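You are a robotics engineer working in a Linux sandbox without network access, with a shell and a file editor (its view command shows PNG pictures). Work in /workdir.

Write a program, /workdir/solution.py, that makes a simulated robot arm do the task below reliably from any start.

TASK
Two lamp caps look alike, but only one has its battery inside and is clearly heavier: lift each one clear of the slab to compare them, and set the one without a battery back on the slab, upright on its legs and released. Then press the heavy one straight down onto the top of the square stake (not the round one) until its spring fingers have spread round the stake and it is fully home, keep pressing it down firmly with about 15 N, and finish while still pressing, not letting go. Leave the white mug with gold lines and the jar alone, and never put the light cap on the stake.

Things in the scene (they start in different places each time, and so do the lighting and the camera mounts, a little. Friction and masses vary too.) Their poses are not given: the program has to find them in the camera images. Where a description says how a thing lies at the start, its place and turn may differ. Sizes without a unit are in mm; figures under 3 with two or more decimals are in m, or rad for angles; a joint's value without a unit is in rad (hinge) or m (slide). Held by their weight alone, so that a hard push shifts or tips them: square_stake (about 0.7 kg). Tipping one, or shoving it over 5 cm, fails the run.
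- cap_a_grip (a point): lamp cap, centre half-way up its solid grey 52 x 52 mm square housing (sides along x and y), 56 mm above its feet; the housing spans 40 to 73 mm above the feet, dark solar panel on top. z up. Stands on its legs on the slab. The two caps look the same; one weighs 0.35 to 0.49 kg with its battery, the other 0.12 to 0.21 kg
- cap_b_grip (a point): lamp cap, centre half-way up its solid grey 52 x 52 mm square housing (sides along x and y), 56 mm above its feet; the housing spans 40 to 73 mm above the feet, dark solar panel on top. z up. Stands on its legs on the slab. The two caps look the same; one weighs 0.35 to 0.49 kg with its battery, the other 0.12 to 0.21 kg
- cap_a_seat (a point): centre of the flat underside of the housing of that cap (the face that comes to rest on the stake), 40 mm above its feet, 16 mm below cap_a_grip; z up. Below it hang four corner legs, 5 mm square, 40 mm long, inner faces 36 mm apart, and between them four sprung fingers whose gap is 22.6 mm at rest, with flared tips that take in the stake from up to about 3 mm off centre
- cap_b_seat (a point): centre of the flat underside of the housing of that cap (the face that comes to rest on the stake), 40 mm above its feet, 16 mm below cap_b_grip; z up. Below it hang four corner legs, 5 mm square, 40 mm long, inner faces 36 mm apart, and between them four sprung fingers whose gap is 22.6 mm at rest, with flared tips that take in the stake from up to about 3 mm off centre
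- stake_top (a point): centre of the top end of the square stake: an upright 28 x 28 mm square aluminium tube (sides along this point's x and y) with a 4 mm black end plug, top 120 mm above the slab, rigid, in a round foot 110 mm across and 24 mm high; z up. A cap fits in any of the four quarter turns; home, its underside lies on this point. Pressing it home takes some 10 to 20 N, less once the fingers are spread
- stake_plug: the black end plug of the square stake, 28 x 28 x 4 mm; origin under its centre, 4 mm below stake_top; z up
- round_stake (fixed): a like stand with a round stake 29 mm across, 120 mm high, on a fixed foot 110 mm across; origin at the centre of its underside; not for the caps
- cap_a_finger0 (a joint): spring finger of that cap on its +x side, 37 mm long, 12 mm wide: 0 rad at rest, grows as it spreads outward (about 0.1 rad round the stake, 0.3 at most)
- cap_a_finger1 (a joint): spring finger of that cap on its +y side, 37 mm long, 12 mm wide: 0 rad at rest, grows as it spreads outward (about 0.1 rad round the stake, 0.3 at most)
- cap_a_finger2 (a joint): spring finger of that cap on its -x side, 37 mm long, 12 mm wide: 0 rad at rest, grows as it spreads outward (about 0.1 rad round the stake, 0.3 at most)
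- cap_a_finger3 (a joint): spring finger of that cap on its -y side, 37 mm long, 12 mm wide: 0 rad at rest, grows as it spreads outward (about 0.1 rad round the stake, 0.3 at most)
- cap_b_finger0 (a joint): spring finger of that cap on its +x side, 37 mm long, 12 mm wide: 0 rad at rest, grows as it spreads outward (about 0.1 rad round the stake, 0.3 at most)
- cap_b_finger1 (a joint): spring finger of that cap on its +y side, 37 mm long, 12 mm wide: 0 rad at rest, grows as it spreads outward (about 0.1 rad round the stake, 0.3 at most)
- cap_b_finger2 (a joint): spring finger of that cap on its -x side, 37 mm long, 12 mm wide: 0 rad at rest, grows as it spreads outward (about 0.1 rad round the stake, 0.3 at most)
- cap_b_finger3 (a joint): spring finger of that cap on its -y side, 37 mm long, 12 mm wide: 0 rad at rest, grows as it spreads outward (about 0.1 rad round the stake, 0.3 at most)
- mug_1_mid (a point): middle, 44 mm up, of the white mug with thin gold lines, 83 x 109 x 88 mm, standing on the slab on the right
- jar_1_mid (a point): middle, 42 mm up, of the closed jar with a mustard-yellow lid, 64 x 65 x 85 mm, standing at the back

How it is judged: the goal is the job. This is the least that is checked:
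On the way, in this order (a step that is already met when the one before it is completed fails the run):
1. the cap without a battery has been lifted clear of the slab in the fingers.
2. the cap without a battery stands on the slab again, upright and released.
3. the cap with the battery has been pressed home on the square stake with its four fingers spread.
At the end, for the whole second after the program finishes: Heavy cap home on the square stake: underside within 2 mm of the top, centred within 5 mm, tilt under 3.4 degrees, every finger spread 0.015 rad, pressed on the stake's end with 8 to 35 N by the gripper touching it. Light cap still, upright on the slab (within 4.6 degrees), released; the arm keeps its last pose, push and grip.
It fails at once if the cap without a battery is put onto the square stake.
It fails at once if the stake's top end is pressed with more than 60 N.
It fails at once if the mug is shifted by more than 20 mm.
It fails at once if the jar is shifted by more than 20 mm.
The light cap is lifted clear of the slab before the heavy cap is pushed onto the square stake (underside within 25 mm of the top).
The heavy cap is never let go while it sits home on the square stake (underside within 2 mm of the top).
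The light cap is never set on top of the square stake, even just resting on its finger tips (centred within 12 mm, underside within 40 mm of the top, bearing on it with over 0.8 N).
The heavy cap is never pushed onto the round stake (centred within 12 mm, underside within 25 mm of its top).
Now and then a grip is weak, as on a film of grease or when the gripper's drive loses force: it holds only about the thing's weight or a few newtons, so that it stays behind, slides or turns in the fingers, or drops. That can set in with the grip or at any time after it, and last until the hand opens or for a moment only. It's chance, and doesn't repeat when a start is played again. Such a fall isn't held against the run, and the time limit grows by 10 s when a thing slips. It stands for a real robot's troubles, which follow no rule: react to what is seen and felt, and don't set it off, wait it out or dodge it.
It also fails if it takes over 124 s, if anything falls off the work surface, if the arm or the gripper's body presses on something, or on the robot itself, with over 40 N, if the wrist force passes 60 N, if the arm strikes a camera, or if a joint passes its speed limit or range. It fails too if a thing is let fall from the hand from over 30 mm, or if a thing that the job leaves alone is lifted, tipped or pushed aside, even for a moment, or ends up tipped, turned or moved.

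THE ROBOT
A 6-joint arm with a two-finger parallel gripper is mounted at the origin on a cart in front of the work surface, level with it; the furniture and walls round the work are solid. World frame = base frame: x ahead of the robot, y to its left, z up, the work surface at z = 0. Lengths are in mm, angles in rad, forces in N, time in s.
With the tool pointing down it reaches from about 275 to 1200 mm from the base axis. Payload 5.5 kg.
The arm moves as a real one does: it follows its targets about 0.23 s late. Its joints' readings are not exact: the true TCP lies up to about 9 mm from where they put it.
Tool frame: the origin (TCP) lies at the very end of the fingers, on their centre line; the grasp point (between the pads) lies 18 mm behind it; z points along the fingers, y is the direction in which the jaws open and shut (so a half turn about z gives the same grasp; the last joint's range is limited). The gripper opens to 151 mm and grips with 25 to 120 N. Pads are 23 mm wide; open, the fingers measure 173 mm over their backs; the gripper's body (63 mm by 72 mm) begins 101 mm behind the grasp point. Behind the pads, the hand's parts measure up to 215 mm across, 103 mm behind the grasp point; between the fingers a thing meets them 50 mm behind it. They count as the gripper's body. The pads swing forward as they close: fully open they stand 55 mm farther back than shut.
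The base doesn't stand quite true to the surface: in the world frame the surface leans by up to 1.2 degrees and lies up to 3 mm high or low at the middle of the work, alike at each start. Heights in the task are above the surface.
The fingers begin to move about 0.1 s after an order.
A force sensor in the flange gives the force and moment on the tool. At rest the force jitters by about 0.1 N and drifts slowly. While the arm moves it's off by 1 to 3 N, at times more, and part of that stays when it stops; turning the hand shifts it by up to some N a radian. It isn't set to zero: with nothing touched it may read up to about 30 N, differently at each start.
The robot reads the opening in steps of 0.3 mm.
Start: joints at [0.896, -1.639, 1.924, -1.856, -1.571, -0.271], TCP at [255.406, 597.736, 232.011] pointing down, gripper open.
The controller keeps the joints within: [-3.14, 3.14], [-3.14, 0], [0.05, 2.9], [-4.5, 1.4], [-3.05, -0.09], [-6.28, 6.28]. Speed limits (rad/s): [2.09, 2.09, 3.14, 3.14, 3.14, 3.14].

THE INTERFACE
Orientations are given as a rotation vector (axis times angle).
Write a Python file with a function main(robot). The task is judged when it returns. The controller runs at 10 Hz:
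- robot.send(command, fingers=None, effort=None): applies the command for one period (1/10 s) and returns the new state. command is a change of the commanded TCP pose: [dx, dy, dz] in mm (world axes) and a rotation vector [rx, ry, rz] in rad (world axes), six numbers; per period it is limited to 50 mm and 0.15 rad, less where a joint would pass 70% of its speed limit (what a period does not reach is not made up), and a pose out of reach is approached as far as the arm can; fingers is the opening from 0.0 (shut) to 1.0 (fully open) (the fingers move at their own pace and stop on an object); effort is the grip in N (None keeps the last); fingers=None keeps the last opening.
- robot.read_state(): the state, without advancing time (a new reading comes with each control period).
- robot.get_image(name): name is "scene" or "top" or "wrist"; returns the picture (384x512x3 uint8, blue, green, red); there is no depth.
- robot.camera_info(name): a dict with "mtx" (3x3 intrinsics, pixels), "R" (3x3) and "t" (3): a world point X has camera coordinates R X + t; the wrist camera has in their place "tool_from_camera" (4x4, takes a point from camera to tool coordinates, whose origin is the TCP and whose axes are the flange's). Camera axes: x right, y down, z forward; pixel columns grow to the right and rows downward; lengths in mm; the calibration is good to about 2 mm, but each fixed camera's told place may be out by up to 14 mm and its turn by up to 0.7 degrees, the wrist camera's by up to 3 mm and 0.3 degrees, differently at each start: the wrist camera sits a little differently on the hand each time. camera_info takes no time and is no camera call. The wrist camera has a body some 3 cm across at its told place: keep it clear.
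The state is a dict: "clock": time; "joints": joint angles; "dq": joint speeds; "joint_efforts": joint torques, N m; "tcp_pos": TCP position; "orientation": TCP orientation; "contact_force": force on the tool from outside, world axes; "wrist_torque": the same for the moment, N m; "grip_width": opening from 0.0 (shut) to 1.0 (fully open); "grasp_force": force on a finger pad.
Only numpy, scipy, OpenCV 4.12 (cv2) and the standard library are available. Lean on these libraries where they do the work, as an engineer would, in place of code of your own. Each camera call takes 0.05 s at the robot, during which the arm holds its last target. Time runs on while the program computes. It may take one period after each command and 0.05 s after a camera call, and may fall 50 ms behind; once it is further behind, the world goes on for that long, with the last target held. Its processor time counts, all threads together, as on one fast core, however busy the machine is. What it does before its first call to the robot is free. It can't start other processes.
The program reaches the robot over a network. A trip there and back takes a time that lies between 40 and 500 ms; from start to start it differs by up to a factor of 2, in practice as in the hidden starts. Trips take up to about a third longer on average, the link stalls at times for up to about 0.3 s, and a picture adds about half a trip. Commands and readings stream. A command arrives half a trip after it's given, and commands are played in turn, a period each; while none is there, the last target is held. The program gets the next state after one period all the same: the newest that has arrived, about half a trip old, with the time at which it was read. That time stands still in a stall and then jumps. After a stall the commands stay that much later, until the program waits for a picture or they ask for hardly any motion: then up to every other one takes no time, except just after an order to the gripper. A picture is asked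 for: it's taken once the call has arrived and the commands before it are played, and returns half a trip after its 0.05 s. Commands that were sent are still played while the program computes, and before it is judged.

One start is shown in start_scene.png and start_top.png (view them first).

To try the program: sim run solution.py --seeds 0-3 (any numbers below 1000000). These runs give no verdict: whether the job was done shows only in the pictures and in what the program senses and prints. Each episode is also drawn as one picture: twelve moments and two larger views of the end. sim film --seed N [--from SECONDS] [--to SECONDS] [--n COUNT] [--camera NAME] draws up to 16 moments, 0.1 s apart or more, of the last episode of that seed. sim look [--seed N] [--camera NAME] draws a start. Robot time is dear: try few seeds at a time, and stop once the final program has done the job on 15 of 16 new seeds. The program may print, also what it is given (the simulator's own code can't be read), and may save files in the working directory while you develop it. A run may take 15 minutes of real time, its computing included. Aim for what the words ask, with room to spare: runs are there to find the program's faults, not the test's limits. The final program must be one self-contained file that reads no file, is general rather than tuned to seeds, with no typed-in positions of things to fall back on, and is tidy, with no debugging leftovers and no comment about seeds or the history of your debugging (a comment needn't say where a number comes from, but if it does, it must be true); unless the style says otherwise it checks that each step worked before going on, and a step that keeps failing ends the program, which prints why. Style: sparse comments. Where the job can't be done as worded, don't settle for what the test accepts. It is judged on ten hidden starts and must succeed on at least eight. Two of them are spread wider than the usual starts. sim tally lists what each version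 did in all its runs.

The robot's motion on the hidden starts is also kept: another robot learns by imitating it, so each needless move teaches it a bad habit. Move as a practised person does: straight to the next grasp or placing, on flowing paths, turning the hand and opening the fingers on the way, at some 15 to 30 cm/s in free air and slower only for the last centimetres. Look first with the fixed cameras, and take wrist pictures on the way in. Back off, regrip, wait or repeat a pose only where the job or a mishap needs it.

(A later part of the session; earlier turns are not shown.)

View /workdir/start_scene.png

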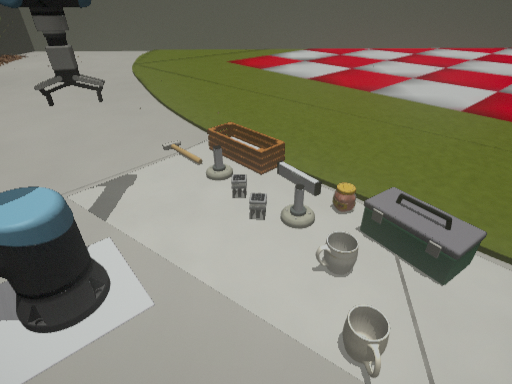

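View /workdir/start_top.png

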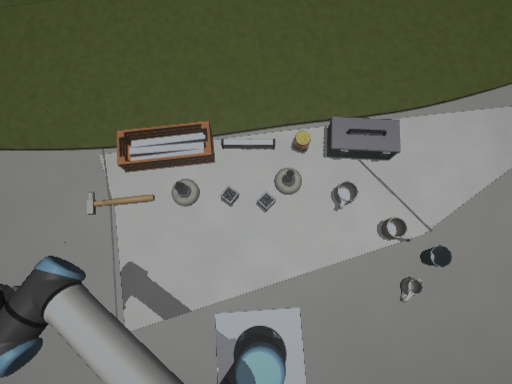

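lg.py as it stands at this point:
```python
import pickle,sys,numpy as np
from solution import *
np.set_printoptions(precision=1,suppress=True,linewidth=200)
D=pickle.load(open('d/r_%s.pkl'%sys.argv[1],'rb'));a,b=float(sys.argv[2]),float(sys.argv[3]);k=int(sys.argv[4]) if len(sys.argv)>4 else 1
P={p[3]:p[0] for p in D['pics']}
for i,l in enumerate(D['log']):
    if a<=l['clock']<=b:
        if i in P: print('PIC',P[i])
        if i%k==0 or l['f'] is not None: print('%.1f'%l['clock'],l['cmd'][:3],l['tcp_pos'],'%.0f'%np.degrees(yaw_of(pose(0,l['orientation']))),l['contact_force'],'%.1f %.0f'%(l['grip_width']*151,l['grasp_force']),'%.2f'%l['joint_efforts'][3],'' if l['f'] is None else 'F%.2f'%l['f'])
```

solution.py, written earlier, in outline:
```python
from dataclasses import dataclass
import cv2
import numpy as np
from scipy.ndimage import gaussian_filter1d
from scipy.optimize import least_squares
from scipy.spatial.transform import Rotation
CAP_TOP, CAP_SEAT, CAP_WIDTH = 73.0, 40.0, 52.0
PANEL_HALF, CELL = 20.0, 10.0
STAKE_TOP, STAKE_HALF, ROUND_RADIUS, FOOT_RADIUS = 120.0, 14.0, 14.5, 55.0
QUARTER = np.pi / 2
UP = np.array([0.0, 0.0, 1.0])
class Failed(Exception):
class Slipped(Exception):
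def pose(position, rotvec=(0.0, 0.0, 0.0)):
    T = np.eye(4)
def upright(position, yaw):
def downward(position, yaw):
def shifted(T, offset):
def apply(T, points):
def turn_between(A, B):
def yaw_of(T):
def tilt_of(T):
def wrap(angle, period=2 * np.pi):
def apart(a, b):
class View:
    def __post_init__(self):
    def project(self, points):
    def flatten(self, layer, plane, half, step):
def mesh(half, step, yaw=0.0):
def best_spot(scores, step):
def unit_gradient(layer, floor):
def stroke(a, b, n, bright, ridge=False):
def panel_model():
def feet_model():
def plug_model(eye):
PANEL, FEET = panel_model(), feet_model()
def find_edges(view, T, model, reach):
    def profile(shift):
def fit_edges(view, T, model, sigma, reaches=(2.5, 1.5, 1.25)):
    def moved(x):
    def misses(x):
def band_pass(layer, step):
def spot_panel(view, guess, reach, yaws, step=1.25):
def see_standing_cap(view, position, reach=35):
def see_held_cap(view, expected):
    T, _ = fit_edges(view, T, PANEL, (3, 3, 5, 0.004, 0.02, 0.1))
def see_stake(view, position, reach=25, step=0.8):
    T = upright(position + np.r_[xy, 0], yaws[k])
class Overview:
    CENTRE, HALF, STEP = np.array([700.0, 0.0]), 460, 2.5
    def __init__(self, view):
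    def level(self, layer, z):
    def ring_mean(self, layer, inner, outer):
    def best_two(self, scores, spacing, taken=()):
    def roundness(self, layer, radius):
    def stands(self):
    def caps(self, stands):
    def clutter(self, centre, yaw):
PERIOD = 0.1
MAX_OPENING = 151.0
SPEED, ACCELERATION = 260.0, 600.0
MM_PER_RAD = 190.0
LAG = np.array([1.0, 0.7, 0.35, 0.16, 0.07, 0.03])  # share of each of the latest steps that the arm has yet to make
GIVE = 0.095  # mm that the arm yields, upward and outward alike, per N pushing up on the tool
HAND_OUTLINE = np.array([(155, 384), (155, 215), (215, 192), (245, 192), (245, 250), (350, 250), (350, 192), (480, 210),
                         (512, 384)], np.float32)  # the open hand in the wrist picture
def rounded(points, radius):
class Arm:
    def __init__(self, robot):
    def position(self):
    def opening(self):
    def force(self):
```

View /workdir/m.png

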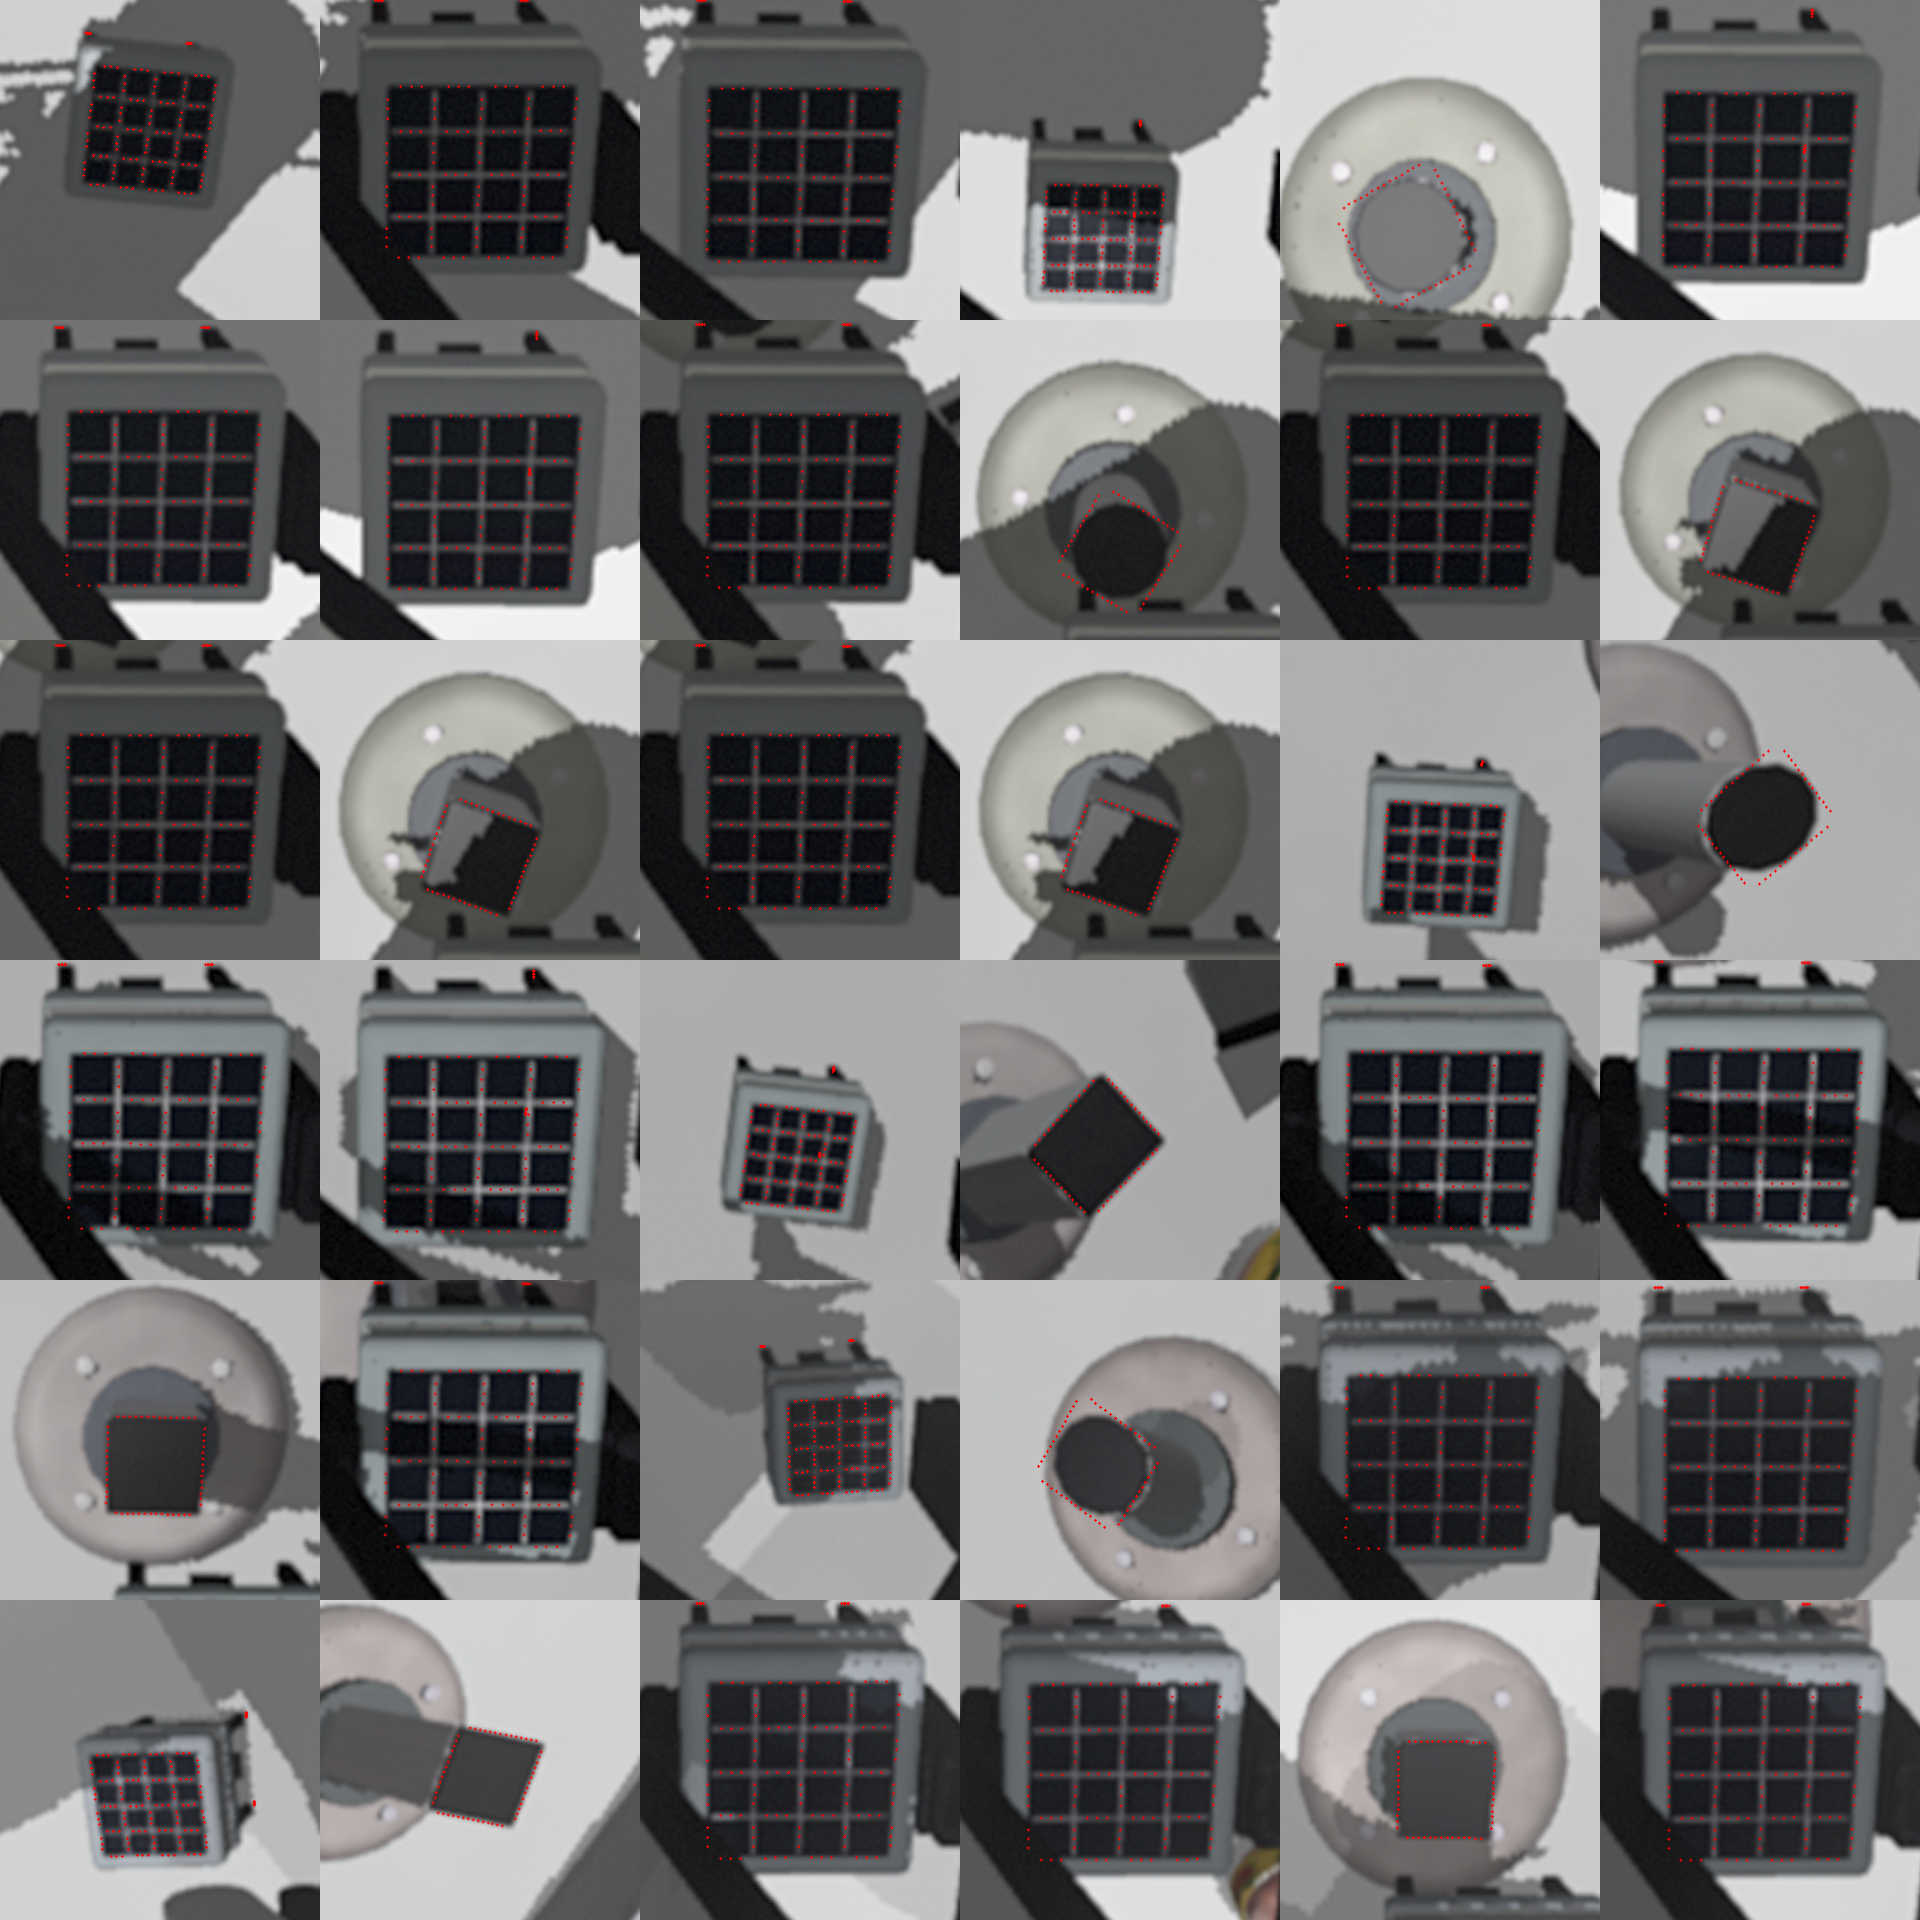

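```bash
cd /workdir; cat > hz.py <<'E'
import pickle,sys,numpy as np
from solution import *
np.set_printoptions(precision=2,suppress=True,linewidth=200)
for key in sys.argv[1:]:
  D=pickle.load(open('d/r_%s.pkl'%key,'rb'));print('==',key);M=D['cam']['wrist']['tool_from_camera']
  for name,im,K,C,a,out in D['calls']:
    if name!='see_stake' and out is not None:
        T=M@np.linalg.inv(C)@out
        if T[2,3]<60: print(name,T[:3,3])
  f=np.array([l['contact_force'][2] for l in D['log']]);t=np.array([l['clock'] for l in D['log']])
  for i,l in enumerate(D['log']):
    if l['f'] is not None and l['f']>.5 and l['grasp_force']>1: print(' release %.1f'%l['clock'],f[i-2:i+5]-f[i+4])
E
python3 hz.py 893227 399900 89654 831475 58062; python3 lg.py 893227 4.9 8.3 1
```

```text
== 893227
see_held_cap [ 0.56 -0.12 39.59]
see_standing_cap [ 2.06 -0.15 37.43]
see_standing_cap [ 0.71 -0.95 36.14]
see_held_cap [-0.61 -0.16 36.16]
see_standing_cap [ 0.93 -0.92 35.95]
see_held_cap [ 0.14 -0.12 36.04]
see_held_cap [ 0.19 -0.11 36.07]
see_held_cap [ 0.18 -0.15 36.05]
see_held_cap [ 0.1  -0.16 36.08]
 release 7.5 [-4.27 -4.33 -4.81 29.47  0.41 -0.06  0.  ]
 release 13.9 [ 0.75  1.04  0.42  0.74  0.53 -0.23  0.  ]
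 release 17.5 [-2.47 -2.   -2.39 -2.14 -0.55  0.18  0.  ]
== 399900
see_held_cap [ 0.55  0.52 34.43]
see_standing_cap [ 0.8  -0.19 33.8 ]
see_held_cap [ 0.53  0.44 33.8 ]
see_held_cap [ 0.76  0.48 33.85]
see_held_cap [ 0.78  0.5  33.86]
 release 7.9 [-1.15 -2.2  -1.88 -1.67 -1.34  0.29  0.  ]
== 89654
see_held_cap [-0.74 -0.21 36.54]
see_standing_cap [-0.37 -0.8  36.29]
see_held_cap [ 0.12 -0.24 36.94]
see_held_cap [ 0.01 -0.31 37.4 ]
see_held_cap [ 0.58 -0.45 37.13]
 release 8.6 [-2.   -2.5  -2.39 -2.54 -2.37 -0.11  0.  ]
== 831475
see_held_cap [ 0.6   0.79 35.01]
see_standing_cap [ 0.86 -0.05 34.88]
see_held_cap [-1.27  0.57 37.74]
see_standing_cap [ 0.64 -0.24 36.93]
see_held_cap [-0.62  0.7  36.85]
see_held_cap [-0.71  0.71 37.17]
 release 8.2 [-3.79 -3.94 -4.19 -4.25 -3.94  0.24  0.  ]
 release 16.6 [-1.61 -2.04 -2.64 -2.23 -1.7   0.02  0.  ]
== 58062
see_held_cap [-1.02 -1.99 38.44]
see_standing_cap [ 0.32 -1.57 36.72]
see_held_cap [-1.16 -2.15 38.34]
see_standing_cap [ 0.44 -1.54 35.44]
see_held_cap [-0.51 -2.15 36.2 ]
see_held_cap [-0.56 -2.2  36.39]
see_held_cap [-0.7  -2.25 36.61]
see_held_cap [-0.48 -2.27 36.3 ]
 release 8.2 [-4.18  6.67 14.24 19.51 24.5  -0.15  0.  ]
 release 15.3 [0.81 0.86 0.82 0.88 0.82 0.6  0.  ]
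 release 15.6 [1.24 1.18 0.95 0.36 0.58 0.14 0.  ]
 release 22.3 [-1.93  5.78 12.28 17.84 23.61 -0.01  0.  ]
4.9 [0. 0. 0.] [482.2 177.8  38.2] 31 [ 8.7 -1.   0.2] 65.8 0 -4.44 
5.0 [0. 0. 0.] [482.3 177.9  38.1] 31 [ 5.9  0.1 10.1] 51.4 35 -4.74 
5.1 [0.  0.  2.7] [482.7 177.8  38.2] 31 [ 8.4 -0.6  6.8] 51.4 36 -3.89 
5.2 [0. 0. 8.] [482.6 177.8  38.1] 31 [ 8.4 -0.5  2. ] 51.1 38 -4.40 
5.3 [0.  0.  9.5] [482.4 177.9  38.1] 31 [ 9.6 -0.8 -1.4] 51.1 38 -4.10 
5.4 [0.  0.  8.2] [481.9 177.8  39.3] 31 [ 9.2 -1.2 -3.2] 51.1 37 -4.48 
5.5 [0.  0.  4.9] [481.8 177.8  43.5] 31 [ 9.3 -1.2 -5.2] 51.1 39 -4.62 
5.6 [0.  0.  1.6] [481.8 177.8  49.5] 31 [ 8.9 -1.4 -4.2] 51.1 39 -4.89 
5.7 [0. 0. 0.] [482.  177.8  57.6] 31 [ 8.7 -0.8 -3.4] 51.1 39 -5.05 
PIC wrist
6.2 [0. 0. 0.] [481.9 177.8  71.7] 31 [ 8.7 -0.8 -3.9] 51.1 39 -5.02 
6.3 [0. 0. 0.] [481.9 177.8  72.1] 31 [ 9.  -0.9 -3.7] 51.1 39 -5.00 
6.4 [0. 0. 0.] [481.9 177.8  72.3] 31 [ 9.  -1.1 -3.9] 51.1 39 -4.96 
6.5 [0. 0. 0.] [481.9 177.8  72.4] 31 [ 9.  -1.  -3.8] 51.1 39 -4.95 
6.5 [0. 0. 0.] [481.9 177.8  72.4] 31 [ 8.9 -1.  -3.9] 51.1 39 -4.96 
6.7 [0. 0. 0.] [481.9 177.8  72.4] 31 [ 8.9 -1.  -3.6] 51.1 39 -4.95 
6.8 [ 0.   0.  -2.4] [481.9 177.8  72.4] 31 [ 9.  -0.8 -3.7] 51.1 39 -4.95 
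6.9 [ 0.   0.  -7.3] [481.9 177.8  72.4] 31 [ 8.9 -0.9 -3.7] 51.1 39 -4.96 
7.0 [  0.   0. -10.] [481.9 177.8  72.3] 31 [ 8.7 -0.9 -3.6] 51.1 39 -5.05 
7.0 [ 0.   0.  -7.3] [482.  177.8  71.1] 31 [ 9.  -1.2 -3. ] 51.1 39 -5.22 
7.2 [ 0.   0.  -4.4] [482.1 177.8  67. ] 31 [ 8.9 -1.2 -3. ] 51.1 39 -5.22 
7.3 [ 0.   0.  -1.5] [482.1 177.8  60.3] 31 [ 8.8 -1.3 -3.7] 51.1 39 -5.01 
7.3 [0. 0. 0.] [482.  177.8  53.7] 31 [ 8.6 -1.2 -3.9] 51.1 39 -4.85 
7.5 [0. 0. 0.] [481.9 177.8  47.6] 31 [ 8.5 -1.  -3.9] 51.1 39 -4.76 
7.5 [0. 0. 0.] [481.8 177.8  43.5] 31 [ 9.  -1.3 -4.4] 51.1 39 -4.77 F0.56
7.7 [0. 0. 0.] [482.9 177.8  42.4] 31 [-0.3 -0.4 29.9] 51.1 42 -4.42 
7.8 [0. 0. 0.] [483.6 177.9  42. ] 31 [10.1 -1.3  0.8] 53.7 0 -3.60 
PIC wrist
8.2 [0.  0.  2.8] [482.2 177.8  39.9] 31 [ 8.9 -1.1  0.3] 83.9 0 -4.47 F0.56
8.3 [0.  0.  8.3] [482.2 177.8  39.9] 31 [ 8.7 -1.1  0.4] 83.9 0 -4.48
```

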